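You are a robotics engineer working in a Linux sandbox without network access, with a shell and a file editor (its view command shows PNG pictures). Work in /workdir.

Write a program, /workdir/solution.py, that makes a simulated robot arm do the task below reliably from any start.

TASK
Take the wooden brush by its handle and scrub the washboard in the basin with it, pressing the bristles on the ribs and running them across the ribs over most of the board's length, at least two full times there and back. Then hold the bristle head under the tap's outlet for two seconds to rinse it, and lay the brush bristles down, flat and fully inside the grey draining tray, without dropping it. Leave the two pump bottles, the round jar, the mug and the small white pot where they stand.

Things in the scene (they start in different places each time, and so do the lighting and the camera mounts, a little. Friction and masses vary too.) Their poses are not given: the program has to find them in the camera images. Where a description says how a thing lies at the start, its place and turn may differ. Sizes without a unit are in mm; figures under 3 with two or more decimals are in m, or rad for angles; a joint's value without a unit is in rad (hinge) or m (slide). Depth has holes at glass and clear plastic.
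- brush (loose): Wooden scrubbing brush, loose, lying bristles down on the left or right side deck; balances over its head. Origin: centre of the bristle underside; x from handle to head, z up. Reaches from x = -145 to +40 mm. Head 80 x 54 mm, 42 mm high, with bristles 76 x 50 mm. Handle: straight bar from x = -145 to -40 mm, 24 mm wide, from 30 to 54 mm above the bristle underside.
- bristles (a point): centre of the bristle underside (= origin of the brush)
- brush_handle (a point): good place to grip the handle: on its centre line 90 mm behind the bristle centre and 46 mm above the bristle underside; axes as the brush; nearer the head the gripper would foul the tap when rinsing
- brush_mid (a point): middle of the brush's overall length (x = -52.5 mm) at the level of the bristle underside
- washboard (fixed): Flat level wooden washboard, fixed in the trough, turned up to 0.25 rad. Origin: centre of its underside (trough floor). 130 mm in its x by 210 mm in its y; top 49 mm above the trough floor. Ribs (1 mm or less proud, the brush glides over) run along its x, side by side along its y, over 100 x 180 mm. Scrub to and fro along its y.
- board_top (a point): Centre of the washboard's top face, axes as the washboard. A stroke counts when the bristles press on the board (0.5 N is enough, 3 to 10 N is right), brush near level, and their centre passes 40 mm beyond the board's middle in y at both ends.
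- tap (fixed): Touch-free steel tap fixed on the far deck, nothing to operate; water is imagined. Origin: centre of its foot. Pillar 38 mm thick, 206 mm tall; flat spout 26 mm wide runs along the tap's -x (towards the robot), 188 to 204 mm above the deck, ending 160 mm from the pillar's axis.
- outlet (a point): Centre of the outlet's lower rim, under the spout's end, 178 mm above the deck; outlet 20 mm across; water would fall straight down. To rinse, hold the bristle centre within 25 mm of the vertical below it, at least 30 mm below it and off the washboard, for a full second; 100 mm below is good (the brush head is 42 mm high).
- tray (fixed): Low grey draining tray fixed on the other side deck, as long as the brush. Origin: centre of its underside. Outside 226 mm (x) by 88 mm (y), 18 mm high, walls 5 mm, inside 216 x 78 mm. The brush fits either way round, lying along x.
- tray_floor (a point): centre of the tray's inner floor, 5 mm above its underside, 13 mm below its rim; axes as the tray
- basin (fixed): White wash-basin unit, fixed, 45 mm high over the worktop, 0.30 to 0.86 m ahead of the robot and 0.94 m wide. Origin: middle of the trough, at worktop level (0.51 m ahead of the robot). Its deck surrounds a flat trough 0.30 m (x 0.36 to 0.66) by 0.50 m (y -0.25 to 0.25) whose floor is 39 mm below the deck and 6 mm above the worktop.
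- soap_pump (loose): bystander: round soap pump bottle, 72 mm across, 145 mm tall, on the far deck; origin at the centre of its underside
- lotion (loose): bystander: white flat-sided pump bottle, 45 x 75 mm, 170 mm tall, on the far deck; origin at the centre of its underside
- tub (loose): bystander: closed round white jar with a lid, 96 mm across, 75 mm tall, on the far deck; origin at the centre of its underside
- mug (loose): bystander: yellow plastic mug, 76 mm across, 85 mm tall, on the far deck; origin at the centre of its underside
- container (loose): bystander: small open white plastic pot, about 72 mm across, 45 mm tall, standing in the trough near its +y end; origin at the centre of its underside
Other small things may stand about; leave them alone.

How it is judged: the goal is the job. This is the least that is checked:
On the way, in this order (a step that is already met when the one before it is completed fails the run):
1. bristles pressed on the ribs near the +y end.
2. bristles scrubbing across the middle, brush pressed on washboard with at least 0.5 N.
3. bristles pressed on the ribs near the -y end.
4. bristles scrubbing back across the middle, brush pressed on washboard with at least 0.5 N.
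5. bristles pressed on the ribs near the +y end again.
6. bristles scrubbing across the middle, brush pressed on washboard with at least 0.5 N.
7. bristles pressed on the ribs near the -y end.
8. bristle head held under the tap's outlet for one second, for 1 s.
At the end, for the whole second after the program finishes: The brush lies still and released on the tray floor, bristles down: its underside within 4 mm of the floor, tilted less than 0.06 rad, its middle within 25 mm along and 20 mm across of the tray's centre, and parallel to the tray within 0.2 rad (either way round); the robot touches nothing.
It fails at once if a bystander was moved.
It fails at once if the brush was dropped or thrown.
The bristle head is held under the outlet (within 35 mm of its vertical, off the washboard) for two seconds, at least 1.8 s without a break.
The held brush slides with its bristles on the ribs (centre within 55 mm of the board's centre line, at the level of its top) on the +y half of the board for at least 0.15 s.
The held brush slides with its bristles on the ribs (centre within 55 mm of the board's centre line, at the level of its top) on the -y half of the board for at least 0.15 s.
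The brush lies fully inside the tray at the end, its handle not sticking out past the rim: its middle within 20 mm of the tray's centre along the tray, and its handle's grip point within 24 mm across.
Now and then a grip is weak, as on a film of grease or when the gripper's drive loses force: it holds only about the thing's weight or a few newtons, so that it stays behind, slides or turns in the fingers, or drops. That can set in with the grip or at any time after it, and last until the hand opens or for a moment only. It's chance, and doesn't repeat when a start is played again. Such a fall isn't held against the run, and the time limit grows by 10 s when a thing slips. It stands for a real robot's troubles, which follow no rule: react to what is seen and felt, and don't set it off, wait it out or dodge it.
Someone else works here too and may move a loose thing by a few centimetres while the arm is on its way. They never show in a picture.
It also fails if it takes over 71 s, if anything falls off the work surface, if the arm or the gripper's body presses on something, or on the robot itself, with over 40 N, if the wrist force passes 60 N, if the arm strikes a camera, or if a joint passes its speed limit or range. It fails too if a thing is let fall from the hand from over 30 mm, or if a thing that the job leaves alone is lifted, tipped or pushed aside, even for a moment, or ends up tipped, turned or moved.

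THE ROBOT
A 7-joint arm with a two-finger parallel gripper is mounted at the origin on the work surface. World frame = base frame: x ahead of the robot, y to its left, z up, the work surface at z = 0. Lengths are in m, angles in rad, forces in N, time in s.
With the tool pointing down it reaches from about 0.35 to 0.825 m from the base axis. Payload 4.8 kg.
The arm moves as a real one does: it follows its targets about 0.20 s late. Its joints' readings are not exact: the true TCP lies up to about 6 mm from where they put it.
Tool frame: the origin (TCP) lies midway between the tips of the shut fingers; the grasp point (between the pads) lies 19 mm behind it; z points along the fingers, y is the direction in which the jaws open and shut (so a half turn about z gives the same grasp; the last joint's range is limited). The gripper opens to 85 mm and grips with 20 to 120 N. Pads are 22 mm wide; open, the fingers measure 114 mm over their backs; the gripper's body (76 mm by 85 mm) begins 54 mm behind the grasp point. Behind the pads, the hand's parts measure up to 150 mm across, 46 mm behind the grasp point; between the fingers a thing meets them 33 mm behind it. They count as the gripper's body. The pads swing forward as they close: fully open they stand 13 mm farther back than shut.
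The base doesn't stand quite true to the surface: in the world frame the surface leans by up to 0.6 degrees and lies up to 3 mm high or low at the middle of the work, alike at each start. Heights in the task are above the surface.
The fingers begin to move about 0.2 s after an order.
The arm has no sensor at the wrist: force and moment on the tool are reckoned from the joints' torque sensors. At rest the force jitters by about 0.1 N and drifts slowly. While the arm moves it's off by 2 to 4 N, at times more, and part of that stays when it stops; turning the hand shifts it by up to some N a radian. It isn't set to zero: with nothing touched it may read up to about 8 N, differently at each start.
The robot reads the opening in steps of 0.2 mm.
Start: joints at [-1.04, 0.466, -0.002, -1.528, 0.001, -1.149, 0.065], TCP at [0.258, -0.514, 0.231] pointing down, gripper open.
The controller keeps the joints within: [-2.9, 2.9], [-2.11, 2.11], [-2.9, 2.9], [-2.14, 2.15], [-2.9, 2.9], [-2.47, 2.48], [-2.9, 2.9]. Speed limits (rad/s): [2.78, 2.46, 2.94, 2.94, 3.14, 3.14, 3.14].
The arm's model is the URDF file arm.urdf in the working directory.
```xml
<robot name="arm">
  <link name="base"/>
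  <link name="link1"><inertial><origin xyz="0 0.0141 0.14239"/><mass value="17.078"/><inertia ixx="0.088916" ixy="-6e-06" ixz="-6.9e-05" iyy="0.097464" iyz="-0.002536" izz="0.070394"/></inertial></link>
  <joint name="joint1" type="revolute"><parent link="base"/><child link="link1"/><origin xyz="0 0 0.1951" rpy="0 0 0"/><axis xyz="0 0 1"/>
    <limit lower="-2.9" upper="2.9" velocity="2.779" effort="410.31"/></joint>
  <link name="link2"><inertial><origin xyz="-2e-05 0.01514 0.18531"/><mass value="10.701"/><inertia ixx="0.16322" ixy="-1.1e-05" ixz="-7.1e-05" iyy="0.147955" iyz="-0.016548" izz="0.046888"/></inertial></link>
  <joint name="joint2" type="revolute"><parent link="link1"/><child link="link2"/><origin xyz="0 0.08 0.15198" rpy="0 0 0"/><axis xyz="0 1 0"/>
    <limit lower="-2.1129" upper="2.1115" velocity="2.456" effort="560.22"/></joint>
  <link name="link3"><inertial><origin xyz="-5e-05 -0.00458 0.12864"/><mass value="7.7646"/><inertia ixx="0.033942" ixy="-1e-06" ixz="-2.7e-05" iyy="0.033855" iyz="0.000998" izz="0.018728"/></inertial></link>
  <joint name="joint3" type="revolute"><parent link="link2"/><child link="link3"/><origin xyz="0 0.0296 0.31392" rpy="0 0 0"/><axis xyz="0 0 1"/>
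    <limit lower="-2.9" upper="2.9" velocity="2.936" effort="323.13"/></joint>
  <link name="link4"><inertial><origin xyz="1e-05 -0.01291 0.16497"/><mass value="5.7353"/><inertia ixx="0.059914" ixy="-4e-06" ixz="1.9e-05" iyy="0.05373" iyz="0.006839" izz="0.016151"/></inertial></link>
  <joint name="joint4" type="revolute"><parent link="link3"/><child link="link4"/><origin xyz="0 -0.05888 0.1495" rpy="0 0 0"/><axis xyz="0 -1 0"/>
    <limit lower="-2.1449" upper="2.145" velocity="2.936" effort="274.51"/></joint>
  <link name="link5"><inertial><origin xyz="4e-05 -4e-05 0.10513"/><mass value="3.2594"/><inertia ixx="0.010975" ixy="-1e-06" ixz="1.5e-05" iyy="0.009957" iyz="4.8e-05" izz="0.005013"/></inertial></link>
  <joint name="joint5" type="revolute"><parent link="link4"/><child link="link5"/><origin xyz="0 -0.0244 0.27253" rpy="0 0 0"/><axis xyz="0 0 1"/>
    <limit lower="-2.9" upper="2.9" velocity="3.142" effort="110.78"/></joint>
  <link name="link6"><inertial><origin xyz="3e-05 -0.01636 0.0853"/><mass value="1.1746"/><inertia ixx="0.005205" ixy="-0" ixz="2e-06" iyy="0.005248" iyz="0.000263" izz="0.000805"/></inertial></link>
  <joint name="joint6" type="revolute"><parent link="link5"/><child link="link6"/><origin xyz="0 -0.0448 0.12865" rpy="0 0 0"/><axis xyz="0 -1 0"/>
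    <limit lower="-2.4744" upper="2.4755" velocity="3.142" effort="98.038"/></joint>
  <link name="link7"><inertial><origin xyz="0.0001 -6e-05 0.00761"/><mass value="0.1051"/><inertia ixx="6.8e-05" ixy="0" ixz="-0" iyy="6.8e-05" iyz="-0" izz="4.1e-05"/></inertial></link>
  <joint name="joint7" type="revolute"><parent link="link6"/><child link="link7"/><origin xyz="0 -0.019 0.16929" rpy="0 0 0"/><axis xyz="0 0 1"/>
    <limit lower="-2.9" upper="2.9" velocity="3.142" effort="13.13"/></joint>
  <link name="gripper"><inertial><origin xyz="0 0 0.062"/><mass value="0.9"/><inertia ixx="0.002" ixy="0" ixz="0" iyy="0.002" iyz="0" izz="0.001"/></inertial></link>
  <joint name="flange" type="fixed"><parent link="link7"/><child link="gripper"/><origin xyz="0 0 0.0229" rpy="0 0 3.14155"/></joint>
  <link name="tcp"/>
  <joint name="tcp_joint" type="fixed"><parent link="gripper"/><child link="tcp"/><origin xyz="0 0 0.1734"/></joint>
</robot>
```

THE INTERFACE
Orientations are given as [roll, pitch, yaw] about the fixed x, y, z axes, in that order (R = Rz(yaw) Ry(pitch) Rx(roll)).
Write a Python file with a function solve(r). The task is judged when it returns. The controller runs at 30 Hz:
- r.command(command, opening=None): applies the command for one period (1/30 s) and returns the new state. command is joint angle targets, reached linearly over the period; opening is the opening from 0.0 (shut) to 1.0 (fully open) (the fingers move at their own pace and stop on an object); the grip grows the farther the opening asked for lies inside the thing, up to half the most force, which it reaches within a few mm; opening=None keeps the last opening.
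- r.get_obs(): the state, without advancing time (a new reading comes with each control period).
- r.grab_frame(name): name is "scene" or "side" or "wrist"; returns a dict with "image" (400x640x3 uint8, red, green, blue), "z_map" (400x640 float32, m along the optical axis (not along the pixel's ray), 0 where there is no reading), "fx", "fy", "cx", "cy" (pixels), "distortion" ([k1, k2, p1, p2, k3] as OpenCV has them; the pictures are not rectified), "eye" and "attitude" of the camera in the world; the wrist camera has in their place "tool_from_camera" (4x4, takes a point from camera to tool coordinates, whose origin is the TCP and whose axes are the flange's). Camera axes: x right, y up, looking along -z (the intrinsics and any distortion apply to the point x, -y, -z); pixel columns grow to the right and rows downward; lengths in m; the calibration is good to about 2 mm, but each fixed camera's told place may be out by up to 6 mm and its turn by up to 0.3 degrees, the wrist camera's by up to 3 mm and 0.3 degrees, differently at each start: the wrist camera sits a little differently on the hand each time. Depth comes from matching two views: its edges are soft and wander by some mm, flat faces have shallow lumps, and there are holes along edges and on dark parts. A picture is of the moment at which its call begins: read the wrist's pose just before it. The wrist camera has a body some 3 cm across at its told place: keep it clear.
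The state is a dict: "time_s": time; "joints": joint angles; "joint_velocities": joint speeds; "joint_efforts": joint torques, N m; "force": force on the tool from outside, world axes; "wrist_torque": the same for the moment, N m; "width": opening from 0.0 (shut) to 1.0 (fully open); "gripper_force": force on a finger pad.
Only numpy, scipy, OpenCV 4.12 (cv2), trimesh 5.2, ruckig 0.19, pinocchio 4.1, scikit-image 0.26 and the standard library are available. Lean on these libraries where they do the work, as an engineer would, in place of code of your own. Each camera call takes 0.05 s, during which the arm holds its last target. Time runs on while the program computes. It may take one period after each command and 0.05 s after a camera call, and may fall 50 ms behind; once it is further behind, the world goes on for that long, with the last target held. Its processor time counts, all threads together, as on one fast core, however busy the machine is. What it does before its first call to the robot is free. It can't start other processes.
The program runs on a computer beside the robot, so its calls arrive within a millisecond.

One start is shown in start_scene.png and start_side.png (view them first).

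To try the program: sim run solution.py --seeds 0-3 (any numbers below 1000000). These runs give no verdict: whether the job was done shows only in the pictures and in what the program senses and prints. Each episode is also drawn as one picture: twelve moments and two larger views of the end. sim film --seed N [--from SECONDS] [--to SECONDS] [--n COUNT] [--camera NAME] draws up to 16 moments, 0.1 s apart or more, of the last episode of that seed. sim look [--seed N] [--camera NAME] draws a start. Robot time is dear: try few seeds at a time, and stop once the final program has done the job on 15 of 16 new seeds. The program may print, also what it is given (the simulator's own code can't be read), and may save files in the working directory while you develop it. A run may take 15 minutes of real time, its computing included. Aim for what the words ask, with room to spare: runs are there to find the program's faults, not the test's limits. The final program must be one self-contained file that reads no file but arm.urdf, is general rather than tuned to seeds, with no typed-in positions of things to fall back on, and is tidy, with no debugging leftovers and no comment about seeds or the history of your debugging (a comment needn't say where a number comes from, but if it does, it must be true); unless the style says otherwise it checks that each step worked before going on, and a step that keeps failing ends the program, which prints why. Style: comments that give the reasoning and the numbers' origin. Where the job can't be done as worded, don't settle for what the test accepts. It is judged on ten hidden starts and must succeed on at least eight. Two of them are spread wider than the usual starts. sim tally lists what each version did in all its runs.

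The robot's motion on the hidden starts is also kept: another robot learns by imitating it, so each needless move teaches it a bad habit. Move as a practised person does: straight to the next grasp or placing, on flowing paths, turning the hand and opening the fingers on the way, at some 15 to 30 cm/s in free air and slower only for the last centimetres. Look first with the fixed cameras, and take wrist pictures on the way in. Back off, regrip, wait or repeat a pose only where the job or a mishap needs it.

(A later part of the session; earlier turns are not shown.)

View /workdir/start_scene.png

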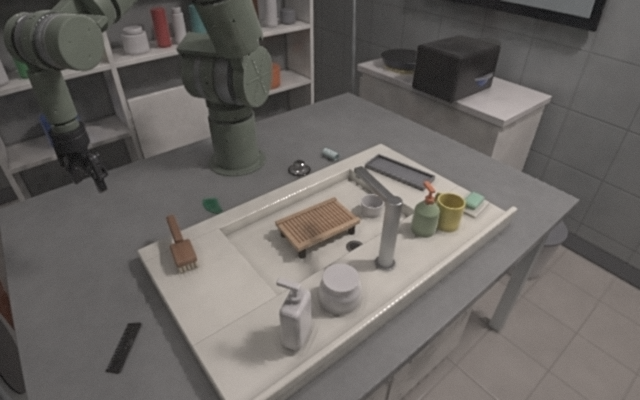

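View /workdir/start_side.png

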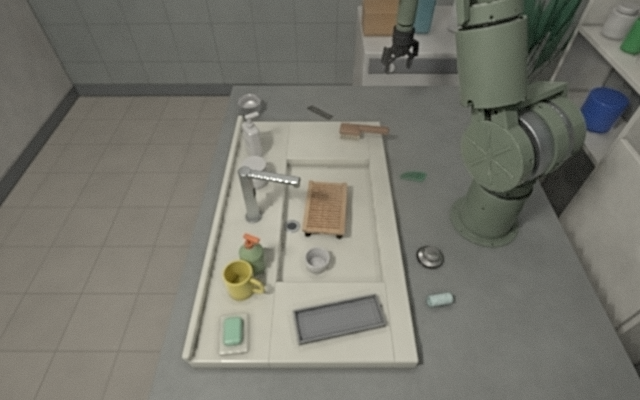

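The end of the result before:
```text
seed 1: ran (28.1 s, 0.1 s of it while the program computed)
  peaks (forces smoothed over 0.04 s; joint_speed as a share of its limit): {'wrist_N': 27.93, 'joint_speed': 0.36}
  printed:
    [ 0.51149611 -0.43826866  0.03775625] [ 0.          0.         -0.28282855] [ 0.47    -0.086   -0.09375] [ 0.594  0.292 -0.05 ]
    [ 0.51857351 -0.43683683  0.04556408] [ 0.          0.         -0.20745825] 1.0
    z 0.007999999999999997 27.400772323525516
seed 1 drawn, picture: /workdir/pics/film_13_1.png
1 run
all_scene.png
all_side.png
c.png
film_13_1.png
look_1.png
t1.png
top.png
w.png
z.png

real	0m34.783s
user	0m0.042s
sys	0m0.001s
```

```bash
cd /workdir; cp data/exp.pkl data/exp1.pkl; python -c "import matplotlib" ; cat > dev/plot.py <<'E'
import numpy as np,cv2
def plot(t,rows,path,W=1900,H=190):
    out=[]
    for name,Y in rows:
        Y=np.asarray(Y,float).reshape(len(t),-1);im=np.full((H,W,3),255,np.uint8);lo,hi=np.nanmin(Y),np.nanmax(Y)+1e-9
        X=(t-t[0])/(t[-1]-t[0])*(W-70)+60
        for s in range(int(np.ceil(t[0])),int(t[-1])+1):
            x=int((s-t[0])/(t[-1]-t[0])*(W-70)+60);im[:,x]=220;cv2.putText(im,str(s),(x,H-2),0,.35,(0,0,0))
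        for g in np.linspace(lo,hi,5):
            y=int(H-12-(g-lo)/(hi-lo)*(H-24));im[y,60:]=220;cv2.putText(im,'%.3g'%g,(0,y+3),0,.4,(0,0,0))
        for k in range(Y.shape[1]):
            cv2.polylines(im,[np.c_[X,H-12-(np.nan_to_num(Y[:,k],nan=lo)-lo)/(hi-lo)*(H-24)].astype(np.int32)],False,[(0,0,255),(0,160,0),(255,0,0),(0,0,0),(200,0,200),(0,180,200),(200,200,0)][k],1,cv2.LINE_AA)
        cv2.putText(im,name,(70,14),0,.5,(0,0,0));out.append(im)
    cv2.imwrite(path,np.vstack(out))
E
cat > dev/a1.py <<'E'
import pickle,sys,numpy as np,pinocchio as pin,cv2
from plot import plot
log,fr=pickle.load(open(sys.argv[1],'rb'))
m=pin.buildModelFromUrdf('arm.urdf');d=m.createData();f=m.getFrameId('tcp')
def fk(q):
    pin.framesForwardKinematics(m,d,q);return d.oMf[f].translation.copy()
g=lambda k:np.array([l[2][k] for l in log]);t=g('time_s')
C=np.array([fk(l[0]) for l in log]);M=np.array([fk(q) for q in g('joints')])
plot(t,[('z cmd/meas',np.clip(np.c_[C[:,2],M[:,2]],0,.11)),('y',np.c_[C[:,1],M[:,1]]),('err',np.clip(M-C,-.005,.005)),('F',g('force')),('M',g('wrist_torque')),('tau567',g('joint_efforts')[:,4:]),('width mm,grip',np.c_[g('width')*85,g('gripper_force')])],'pics/a.png')
ims=[]
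for n,o,F in fr:
    if n=='wrist':
        im=F['image'][...,::-1].copy();cv2.putText(im,'%.2f'%o['time_s'],(5,30),0,1,(0,0,255),2);ims.append(cv2.resize(im,None,fx=.75,fy=.75))
while len(ims)%4:ims.append(ims[0]*0)
cv2.imwrite('pics/w.png',np.vstack([np.hstack(ims[i:i+4]) for i in range(0,len(ims),4)]))
E
python dev/a1.py data/exp1.pkl
```

View /workdir/pics/a.png

View /workdir/pics/w.png

View /workdir/pics/film_13_1.png

```text
Traceback (most recent call last):
  File "<string>", line 1, in <module>
    import matplotlib
ModuleNotFoundError: No module named 'matplotlib'
```

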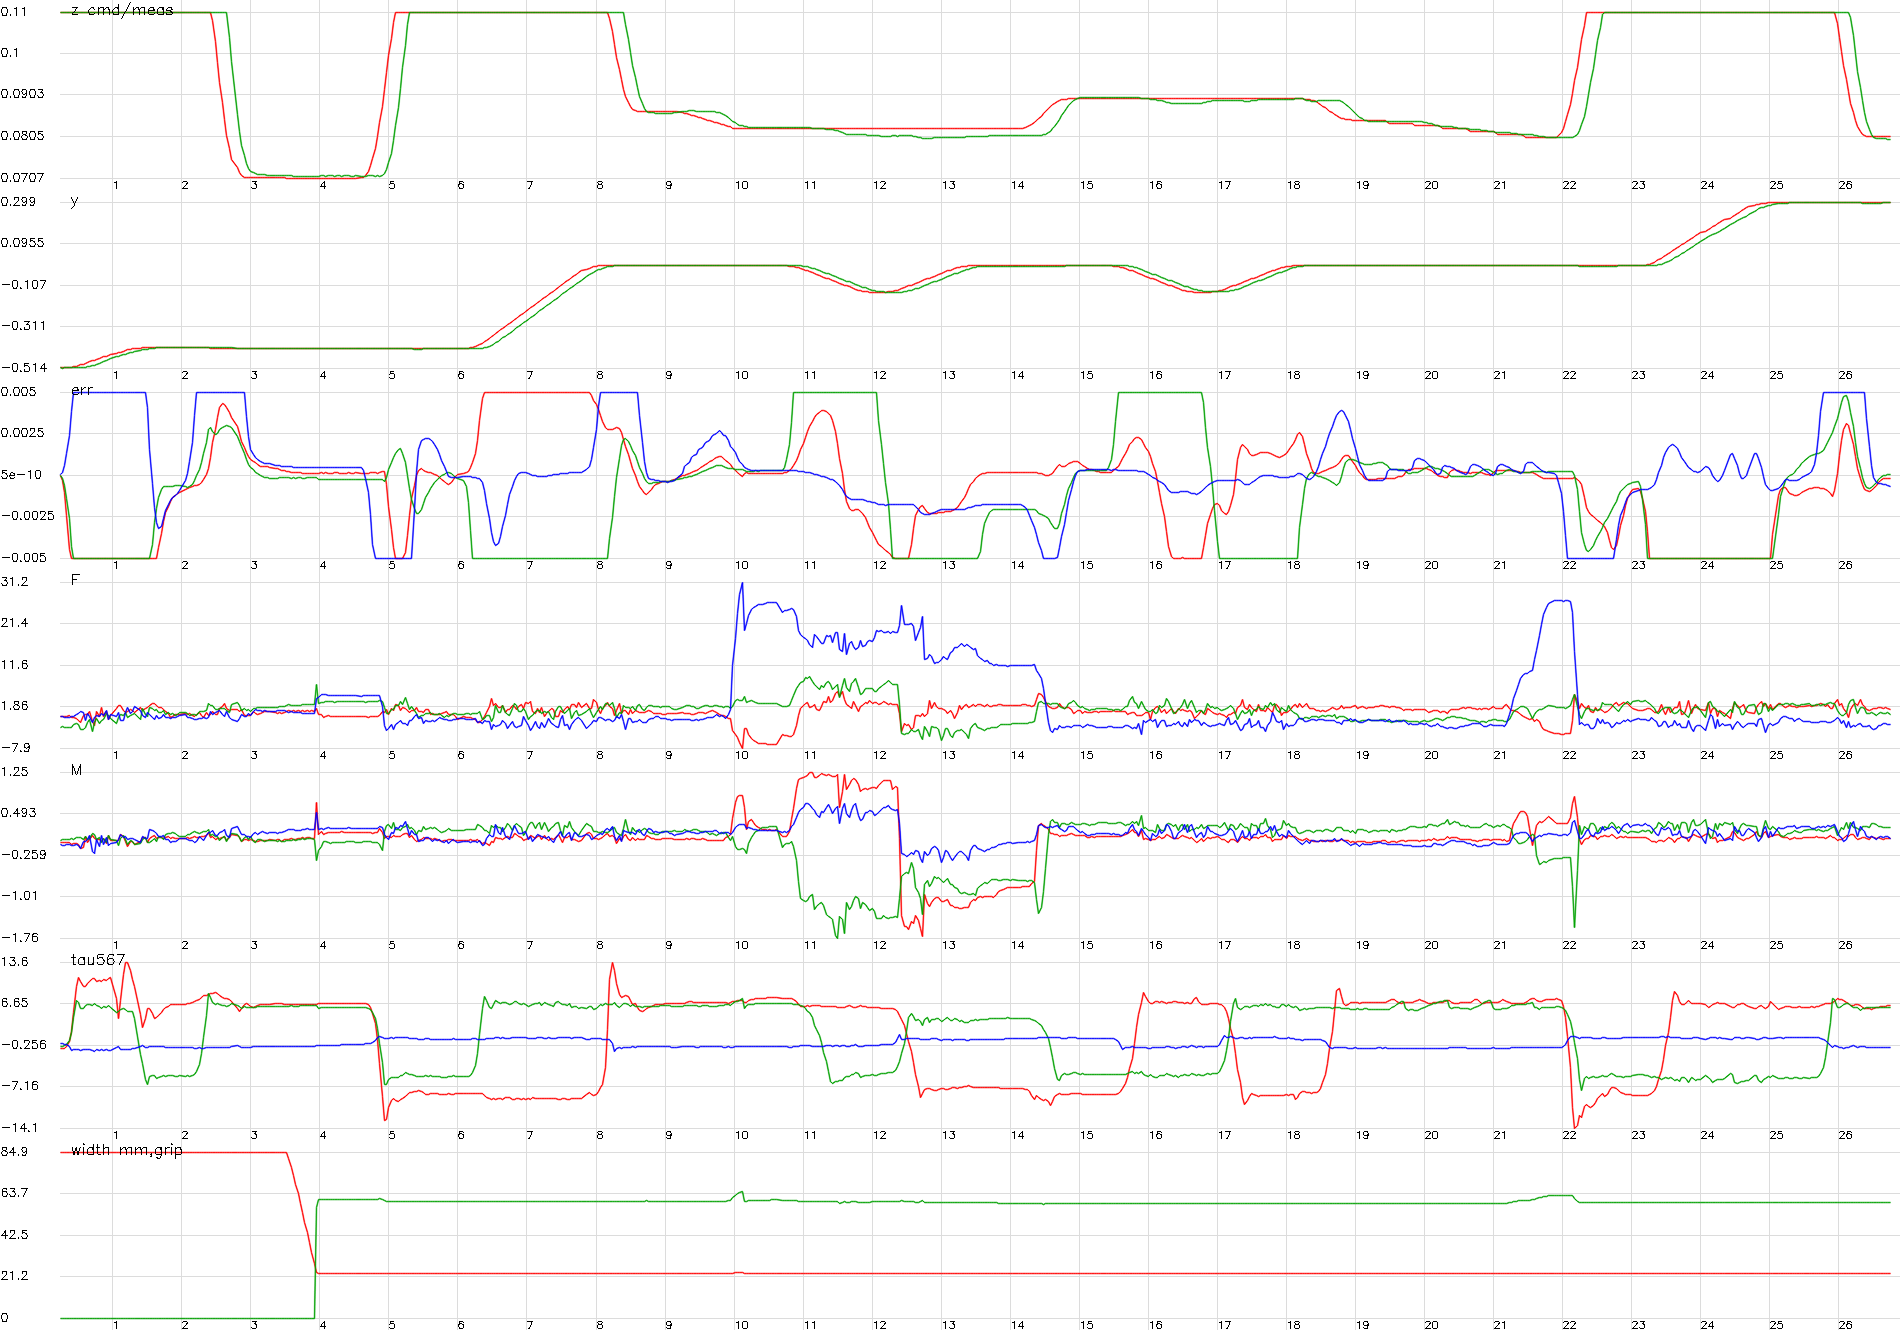

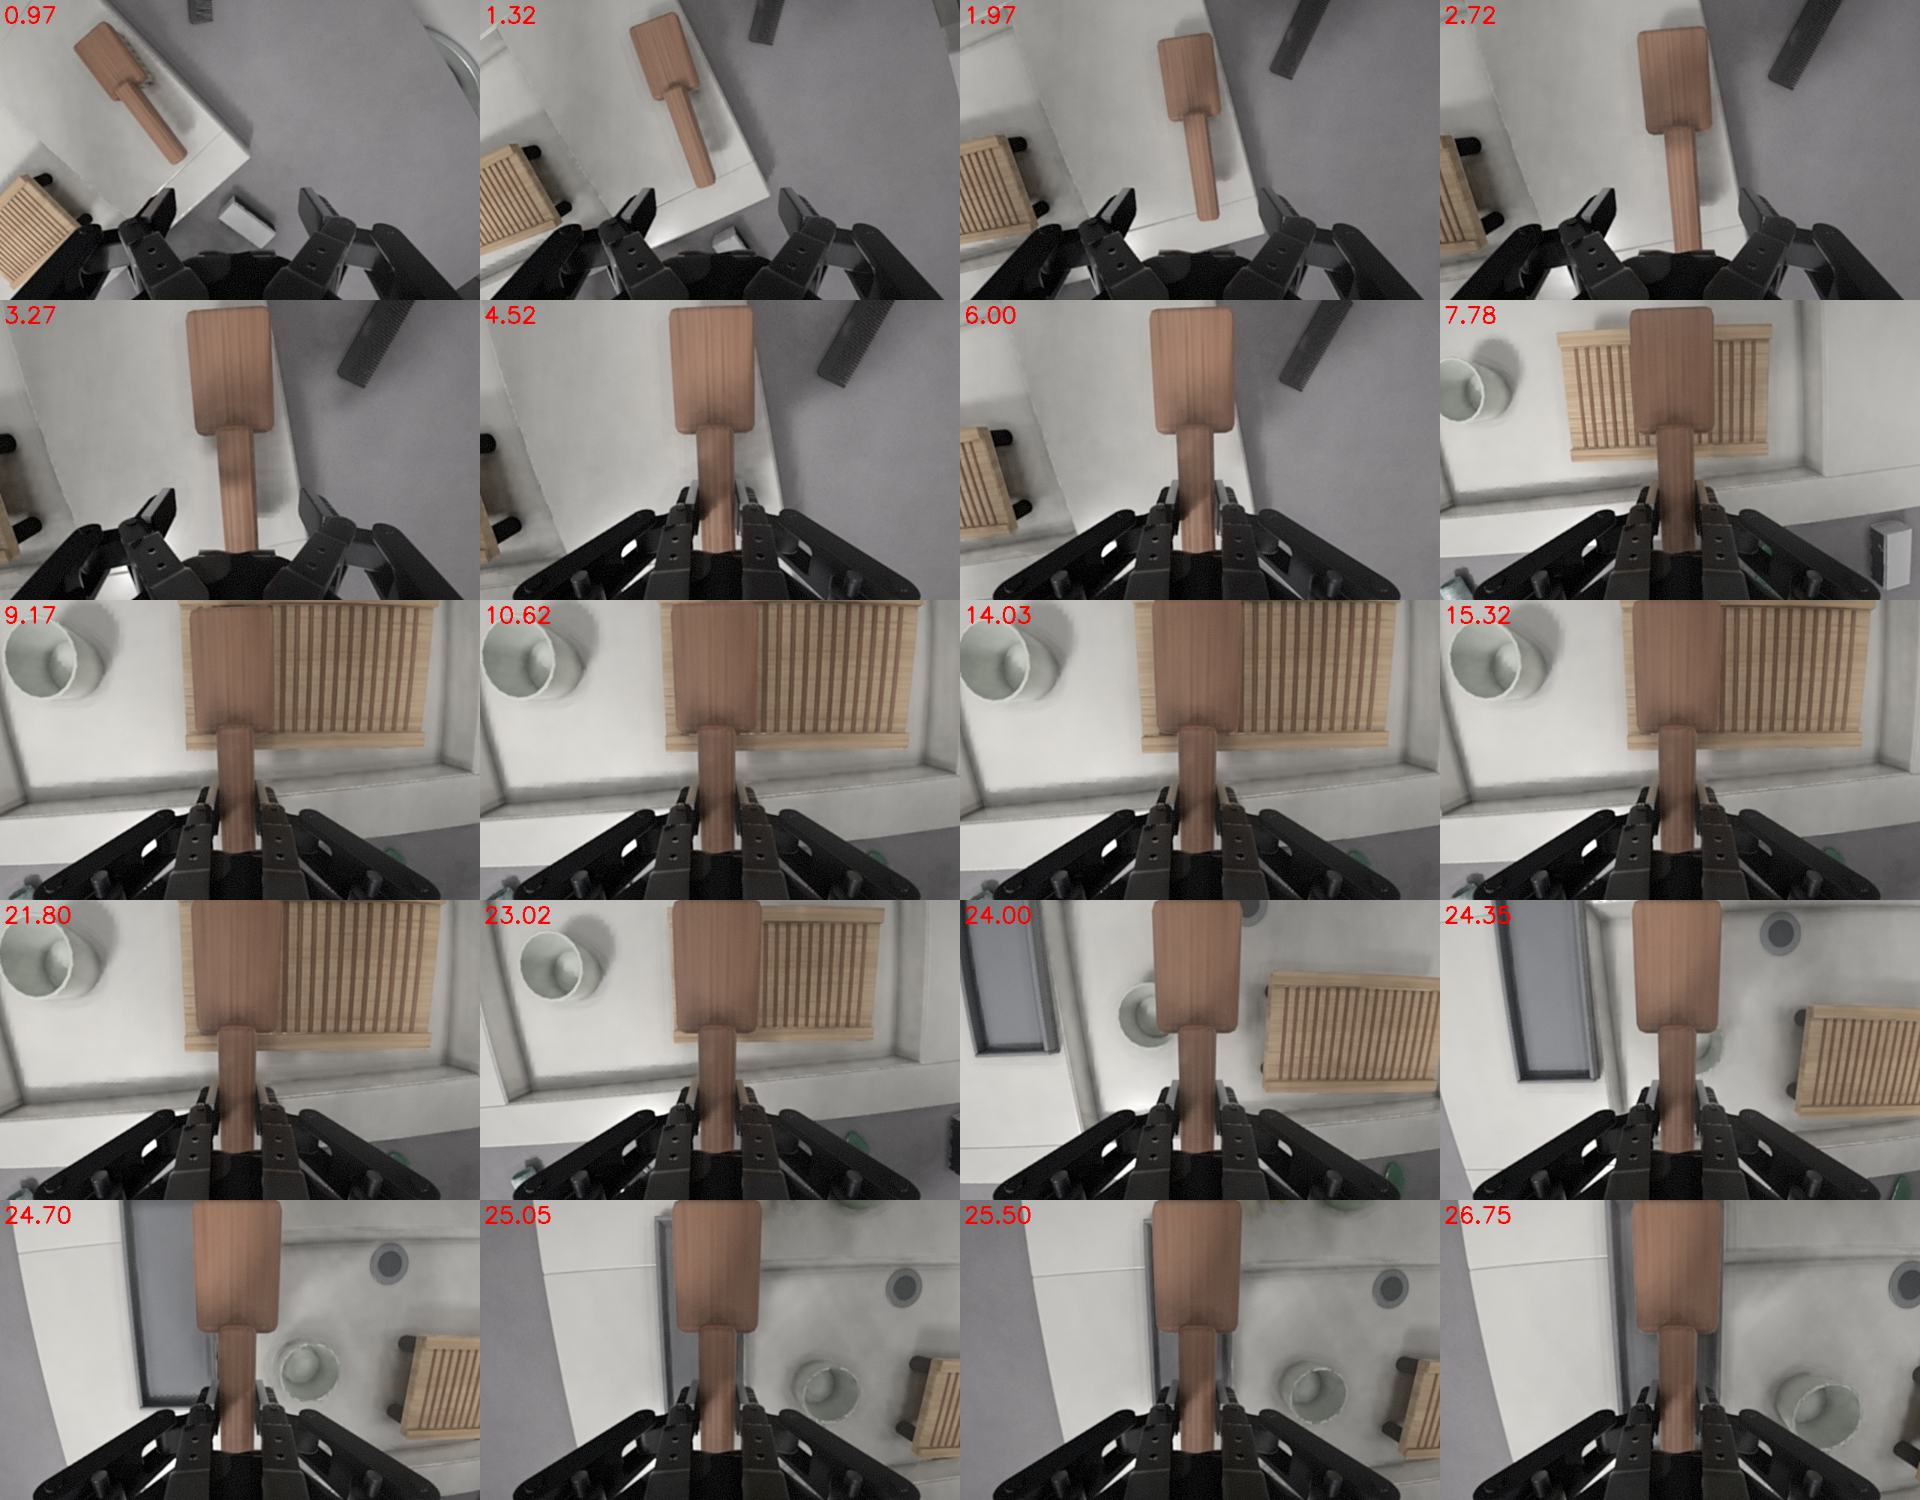

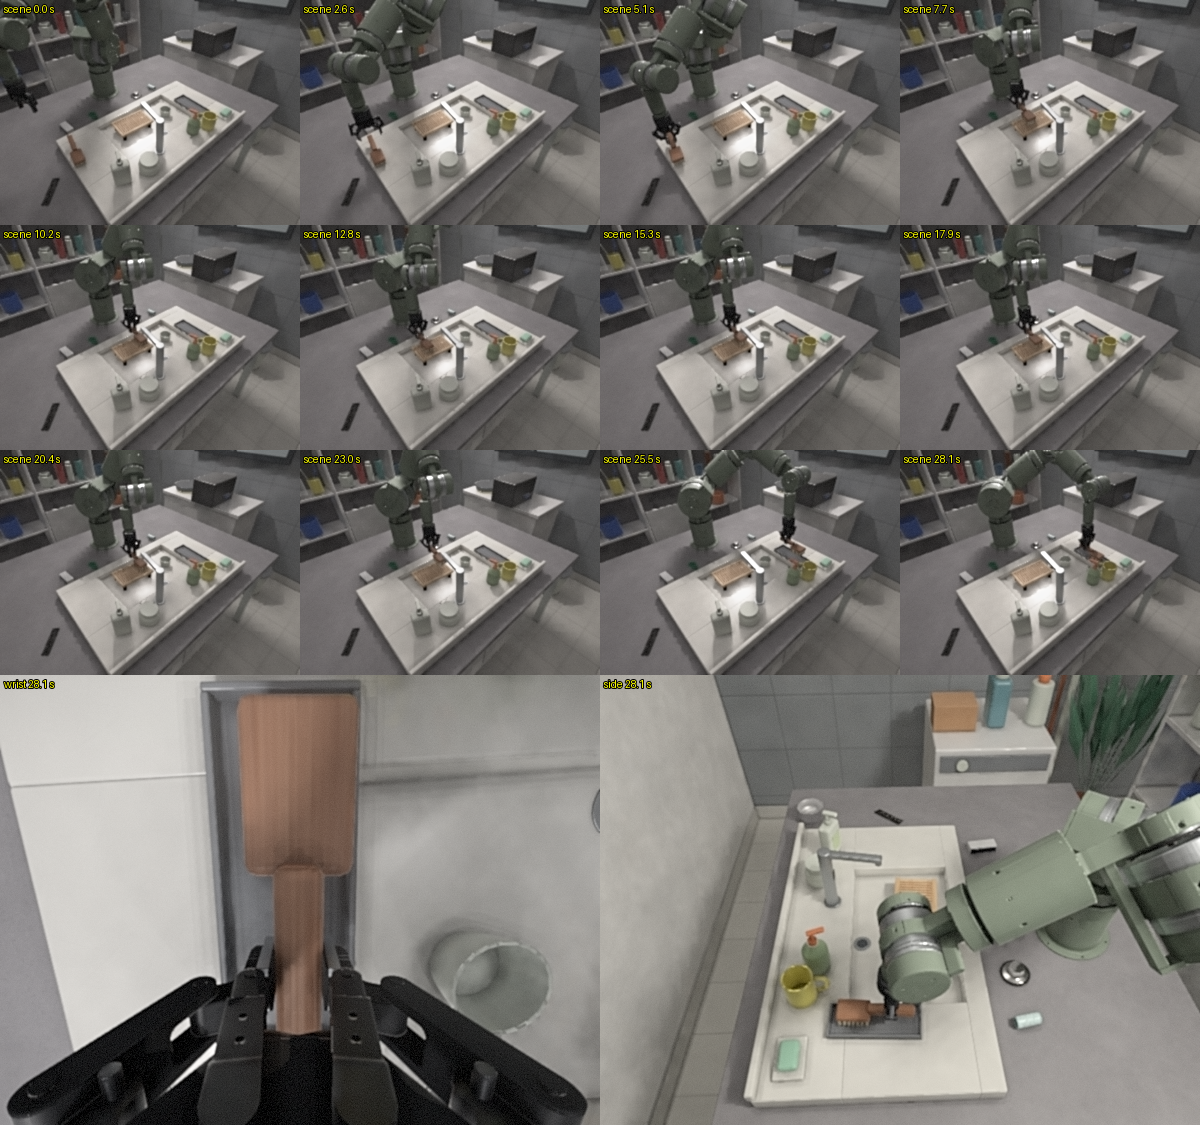

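```bash
cd /workdir; cat > dev/a2.py <<'E'
import pickle,sys,numpy as np,pinocchio as pin,cv2
from plot import plot
log,fr=pickle.load(open(sys.argv[1],'rb'))
m=pin.buildModelFromUrdf('arm.urdf');d=m.createData();f=m.getFrameId('tcp')
g=lambda k:np.array([l[2][k] for l in log]);t=g('time_s');C=np.array([l[0] for l in log]);Q=g('joints');V=g('joint_velocities');E=g('joint_efforts')
G=np.array([pin.computeGeneralizedGravity(m,d,q).copy() for q in Q])
k=(t>float(sys.argv[2]))&(t<float(sys.argv[3]))
rows=[]
for j in range(7):
    cd=np.interp(t-.2,t,C[:,j])
    rows.append(('j%d vcmd(red)/10, v/10 (green), err vs delayed (blue), fric/1e4 (black)'%(j+1),np.c_[np.gradient(cd,t)/20,V[:,j]/20,Q[:,j]-cd,(E-G)[:,j]/1e4][k].clip(-.008,.008)))
rows.append(('F',g('force')[k]))
plot(t[k],rows,'pics/a.png')
E
python dev/a2.py data/exp1.pkl 8.5 22.5
```

View /workdir/pics/a.png

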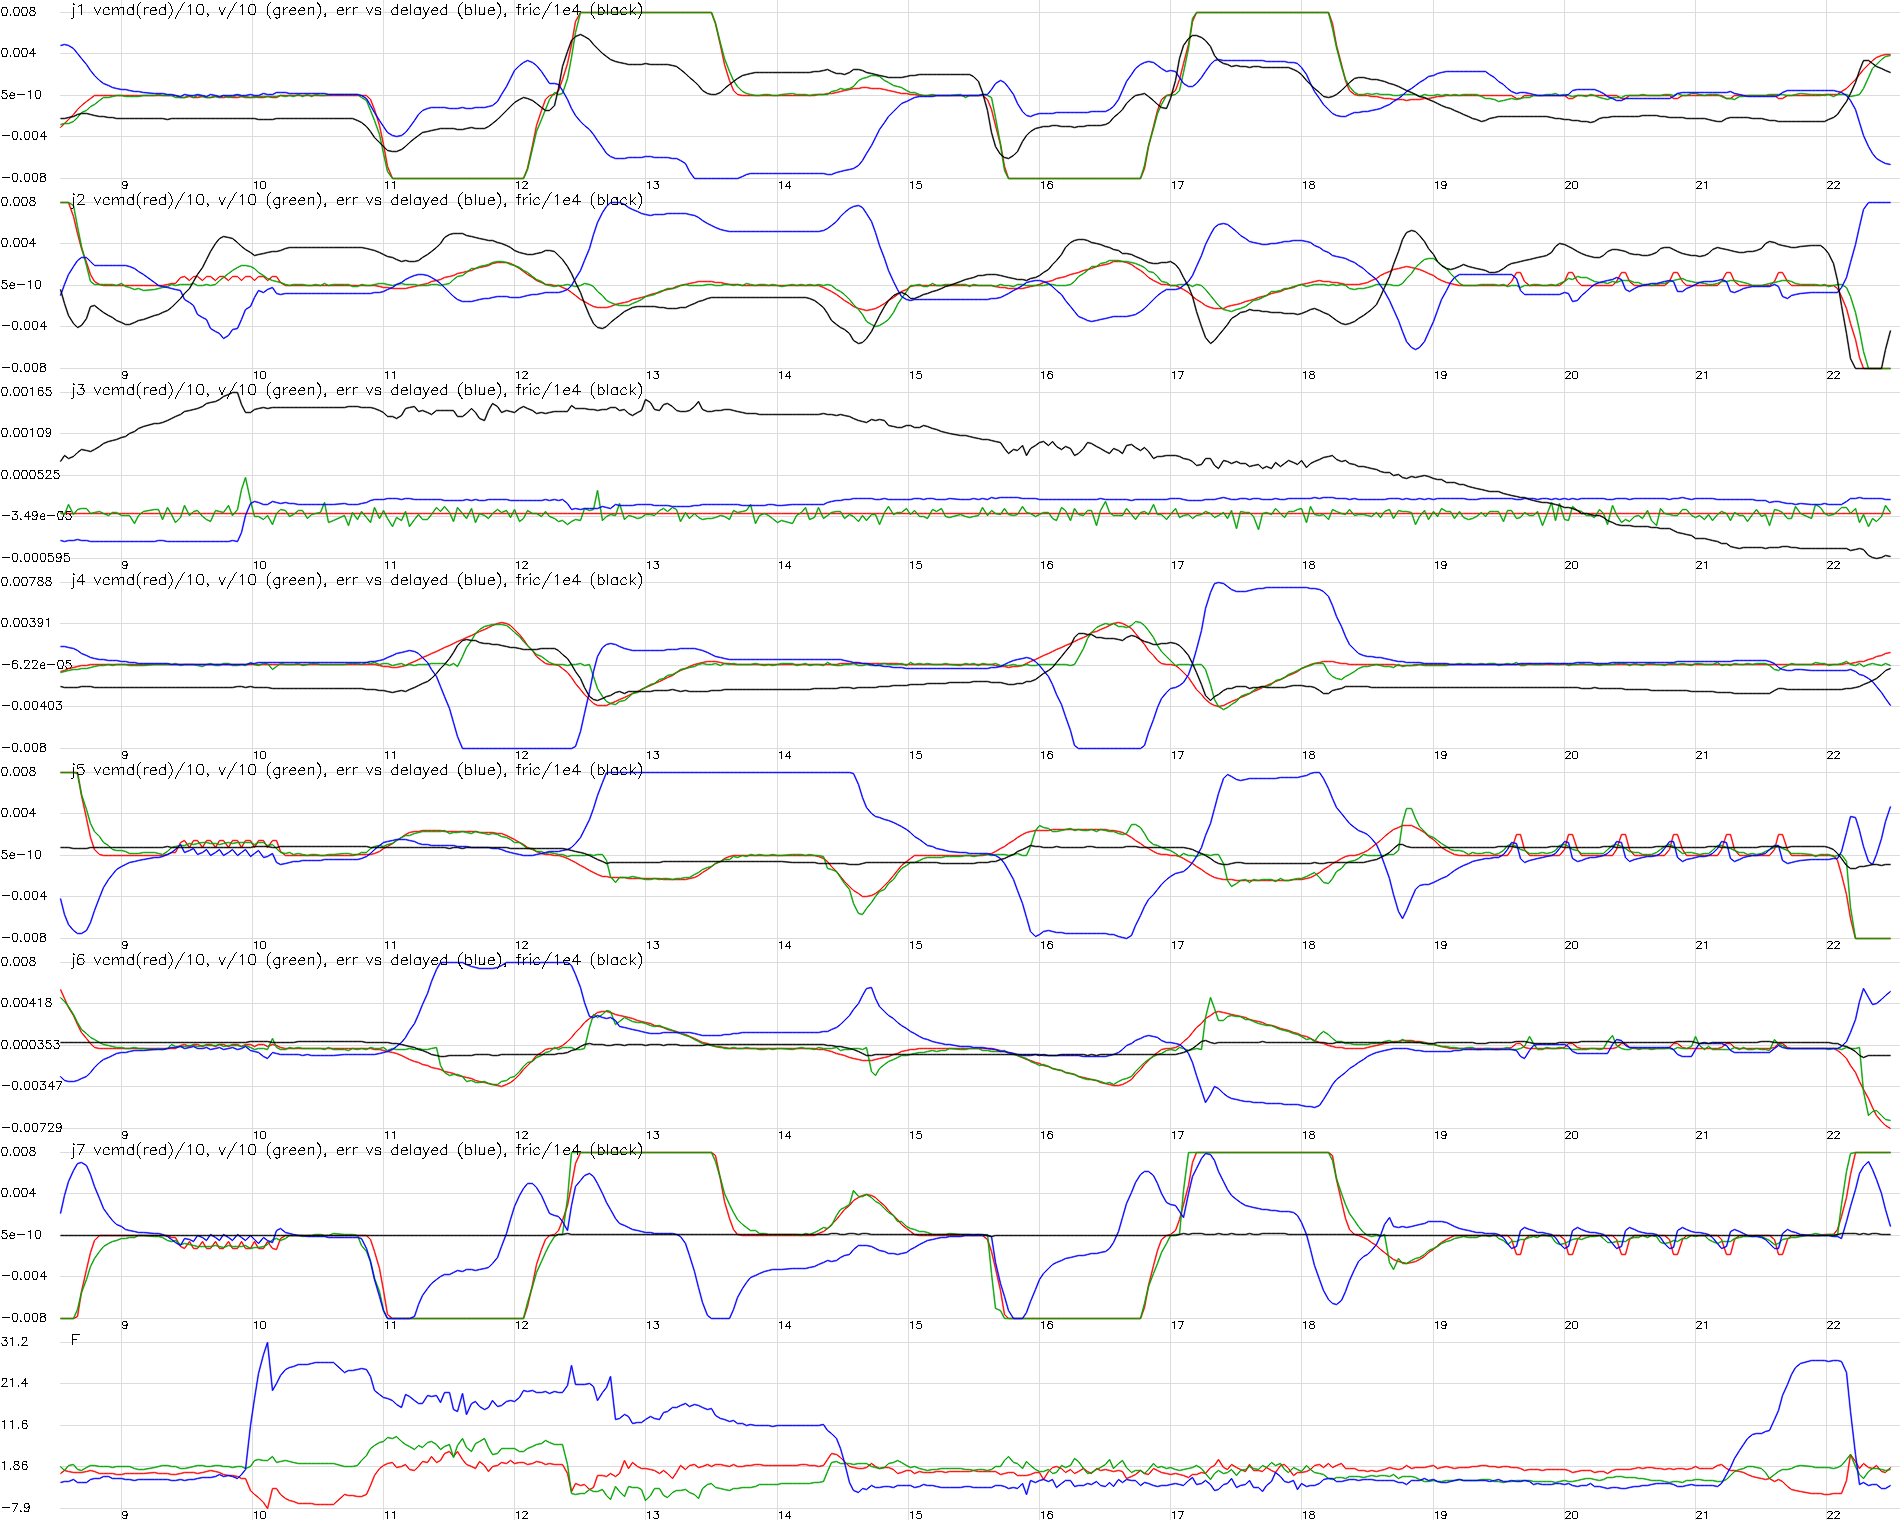

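```bash
cd /workdir; cat > dev/a3.py <<'E'
import pickle,sys,numpy as np,pinocchio as pin,cv2
from plot import plot
np.set_printoptions(precision=3,suppress=True,linewidth=200)
log,fr=pickle.load(open(sys.argv[1],'rb'))
m=pin.buildModelFromUrdf('arm.urdf');d=m.createData();f=m.getFrameId('tcp')
g=lambda k:np.array([l[2][k] for l in log]);t=g('time_s');C=np.array([l[0] for l in log]);Q=g('joints');V=g('joint_velocities');E=g('joint_efforts')
G=np.array([pin.computeGeneralizedGravity(m,d,q).copy() for q in Q])
N=18
ok=np.array([i for i in range(N,len(t)) if abs(t[i]-t[i-N]-N/30)<1e-3])
rows=[]
for j in(0,1,3,4,5,6):
    dy=lambda i:(E-G)[i,j]
    X=lambda i:np.c_[np.stack([C[i-k,j]-Q[i,j] for k in range(N-1)],1),V[i,j]]
    A=X(ok)-X(ok-1);b=dy(ok)-dy(ok-1)
    w=np.ones(len(b))
    for _ in range(10):
        co=np.linalg.solve((A.T*w)@A+1e-9*np.eye(A.shape[1]),(A.T*w)@b);r=b-A@co;w=1/np.maximum(abs(r)/np.median(abs(r)),1)
    print(j+1,'kp %.0f kd %.1f'%(co[:-1].sum(),-co[-1]),co[:-1]/co[:-1].sum(),np.median(abs(r)))
    i=np.arange(len(t));res=dy(i)-X(i)@co;res[~np.isin(i,ok)]=np.nan
    rows.append(('j%d effort, residual'%(j+1),np.c_[dy(i),np.interp(t,t[ok],res[ok])]))
Z=[]
for q in Q:
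    pin.framesForwardKinematics(m,d,q);T=d.oMf[f].homogeneous;Z.append([(T@[x,0,.02,1])[2]-(x-.09)*.1 for x in(.055,.13)])
Z=np.array(Z);rows.append(('bristle z',np.clip(Z,np.median(Z[(t>11)&(t<14)])-.002,np.median(Z[(t>11)&(t<14)])+.004)));rows.append(('F',g('force')))
plot(t,rows,'pics/a.png')
k=(t>9.8)&(t<10.3)|(t>14.2)&(t<14.7)|(t>21.1)&(t<22.3)
print(np.c_[t,Z*1e3,g('force'),g('wrist_torque')][k])
E
python dev/a3.py data/exp1.pkl
```

View /workdir/pics/a.png

```text
1 kp 1890 kd 103.2 [-0.314  1.059  0.142 -0.007  0.493 -1.027  0.099  0.088  0.341 -0.288  0.4   -0.029  0.352 -0.944  0.846 -0.121 -0.091] 0.3194119634011966
2 kp 6189 kd 261.8 [ 0.072 -0.038  0.443  0.11   0.194  0.055 -0.017  0.049 -0.043  0.058 -0.018 -0.003 -0.01   0.168  0.037  0.091 -0.148] 0.8555031765703551
4 kp 3146 kd 108.9 [-0.457  0.556  0.647 -0.194 -0.238  1.46  -1.53  -0.132  0.876  0.031  0.424 -0.712 -0.106  0.585 -0.422  0.343 -0.131] 0.32702499094480575
5 kp 822 kd 17.9 [-0.031  0.081  0.226  0.183  0.058  0.082  0.086  0.092  0.036  0.084 -0.002  0.042  0.037 -0.011  0.018 -0.019  0.037] 0.06363041549207937
6 kp 1124 kd 16.6 [ 0.116 -0.136  0.197  0.078  0.14   0.183  0.197  0.127 -0.15   0.208 -0.125  0.086 -0.081  0.198 -0.049  0.078 -0.068] 0.10305513796449711
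7 kp 400 kd 1.8 [ 0.019 -0.008  0.107  0.184  0.129  0.156  0.106  0.085  0.042  0.06   0.025  0.038  0.011  0.014  0.023 -0.018  0.027] 0.025986937502807325
[[ 9.817 75.291 75.574 -0.138  1.906 -0.301  0.003  0.124  0.147]
 [ 9.85  74.998 75.26  -0.2    1.634 -0.529  0.005  0.144  0.124]
 [ 9.883 74.641 74.872 -0.476  1.885 -0.842  0.062  0.157  0.142]
 [ 9.917 74.215 74.407 -0.903  1.978  0.094  0.081  0.056  0.143]
 [ 9.95  73.739 73.885 -1.049  1.444  1.094  0.105 -0.     0.113]
 [ 9.983 73.288 73.382 -3.726  1.927 11.501  0.4    0.082  0.151]
 [10.017 72.89  72.936 -4.677  3.341 17.853  0.702 -0.1    0.246]
 [10.05  72.551 72.558 -5.42   3.565 23.712  0.808 -0.168  0.283]
 [10.083 72.288 72.267 -6.535  3.339 28.104  0.826 -0.157  0.29 ]
 [10.117 72.078 72.036 -7.901  3.372 31.158  0.82  -0.14   0.3  ]
 [10.15  71.96  71.952 -3.21   4.287 19.81   0.595 -0.161  0.3  ]
 [10.183 71.866 71.867 -3.255  2.719 21.35   0.209 -0.226  0.217]
 [10.217 71.797 71.791 -4.679  3.086 23.344  0.344 -0.053  0.24 ]
 [10.25  71.756 71.745 -5.735  3.318 24.611  0.386  0.054  0.225]
 [10.283 71.751 71.741 -6.124  3.117 25.194  0.329  0.11   0.212]
 [14.217 69.721 69.713  2.23  -2.175 11.431 -0.837 -0.727 -0.026]
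 [14.25  69.722 69.713  2.156 -2.119 11.624 -0.835 -0.731 -0.015]
 [14.283 69.718 69.709  1.997 -2.011 11.583 -0.821 -0.72  -0.032]
 [14.317 69.72  69.712  1.94  -1.984 11.5   -0.778 -0.724 -0.016]
 [14.35  69.72  69.711  2.098 -1.707 11.663 -0.736 -0.749  0.004]
 [14.383 69.735 69.717  3.581  0.72  10.238 -0.173 -1.064  0.116]
 [14.417 69.756 69.723  4.933  2.84   9.676  0.274 -1.322  0.274]
 [14.45  69.809 69.764  4.633  3.036  8.444  0.312 -1.207  0.292]
 [14.483 69.93  69.876  3.934  2.628  6.181  0.277 -0.925  0.249]
 [14.517 70.125 70.066  2.991  2.644  2.912  0.253 -0.495  0.245]
 [14.55  70.407 70.348  1.862  2.485 -1.841  0.212  0.12   0.242]
 [14.583 70.81  70.759  1.639  2.366 -3.839  0.128  0.356  0.259]
 [14.617 71.361 71.325  1.45   2.453 -4.313  0.136  0.392  0.242]
 [14.65  72.066 72.063  1.379  2.552 -3.402  0.113  0.336  0.266]
 [14.683 72.898 72.952  1.645  2.6   -3.446  0.113  0.339  0.269]
 [21.133 70.627 70.644  1.435 -1.546 -2.604  0.01   0.288 -0.074]
 [21.167 70.6   70.623  1.997 -1.612 -2.861  0.016  0.289 -0.061]
 [21.2   70.532 70.557  2.306 -1.593 -2.216 -0.017  0.256 -0.063]
 [21.233 70.45  70.474  1.352 -1.238 -0.075  0.011  0.245 -0.048]
 [21.267 70.36  70.379  0.989 -0.201  1.712  0.186  0.204  0.031]
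 [21.3   70.272 70.284  0.947  0.697  3.72   0.316  0.067  0.095]
 [21.333 70.195 70.2    0.645  1.182  5.552  0.409 -0.005  0.13 ]
 [21.367 70.129 70.128  0.375  1.41   7.122  0.474 -0.051  0.133]
 [21.4   70.084 70.077 -0.077  1.77   8.486  0.531 -0.057  0.153]
 [21.433 70.057 70.046 -0.536  1.805  9.348  0.539 -0.034  0.148]
 [21.467 70.054 70.045 -0.706  1.672  9.512  0.512 -0.015  0.141]
 [21.5   70.053 70.044 -0.893  1.416  9.73   0.44   0.023  0.123]
 [21.533 70.048 70.041 -1.15   0.461 10.059  0.215  0.085  0.069]
 [21.567 70.04  70.039 -1.027 -1.027 10.313 -0.084  0.115 -0.018]
 [21.6   69.947 69.953 -1.743 -0.135 12.925  0.095  0.092  0.036]
 [21.633 69.807 69.818 -1.279  0.695 15.153  0.276 -0.261  0.063]
 [21.667 69.674 69.684 -1.759  1.183 18.584  0.355 -0.439  0.091]
 [21.7   69.572 69.575 -2.821  1.173 21.27   0.339 -0.419  0.07 ]
 [21.733 69.497 69.491 -3.518  1.499 23.566  0.351 -0.384  0.111]
 [21.767 69.445 69.432 -3.716  1.856 25.215  0.407 -0.387  0.12 ]
 [21.8   69.412 69.395 -4.013  2.042 26.14   0.431 -0.365  0.13 ]
 [21.883 69.394 69.377 -4.433  1.789 26.734  0.34  -0.326  0.114]
 [21.917 69.393 69.375 -4.56   1.656 26.792  0.319 -0.314  0.113]
 [21.95  69.393 69.375 -4.562  1.567 26.715  0.313 -0.315  0.1  ]
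 [21.983 69.39  69.372 -4.613  1.634 26.715  0.316 -0.313  0.09 ]
 [22.017 69.39  69.372 -4.617  1.589 26.633  0.305 -0.309  0.106]
 [22.05  69.394 69.376 -4.535  1.507 26.704  0.305 -0.306  0.107]
 [22.083 69.391 69.373 -4.6    1.617 26.746  0.316 -0.303  0.099]
 [22.117 69.391 69.372 -4.541  2.068 26.608  0.416 -0.307  0.156]
 [22.15  69.411 69.399 -1.467  3.455 23.903  0.671 -0.838  0.323]
 [22.183 69.628 69.621  4.709  4.582 14.833  0.81  -1.571  0.361]
 [22.217 70.135 70.096  3.119  1.782  4.57   0.416 -0.534  0.175]
 [22.25  71.071 71.006  1.353 -0.076 -2.309  0.031  0.272  0.046]
 [22.283 72.476 72.366  2.571 -0.844 -1.818 -0.061  0.113  0.042]]
```

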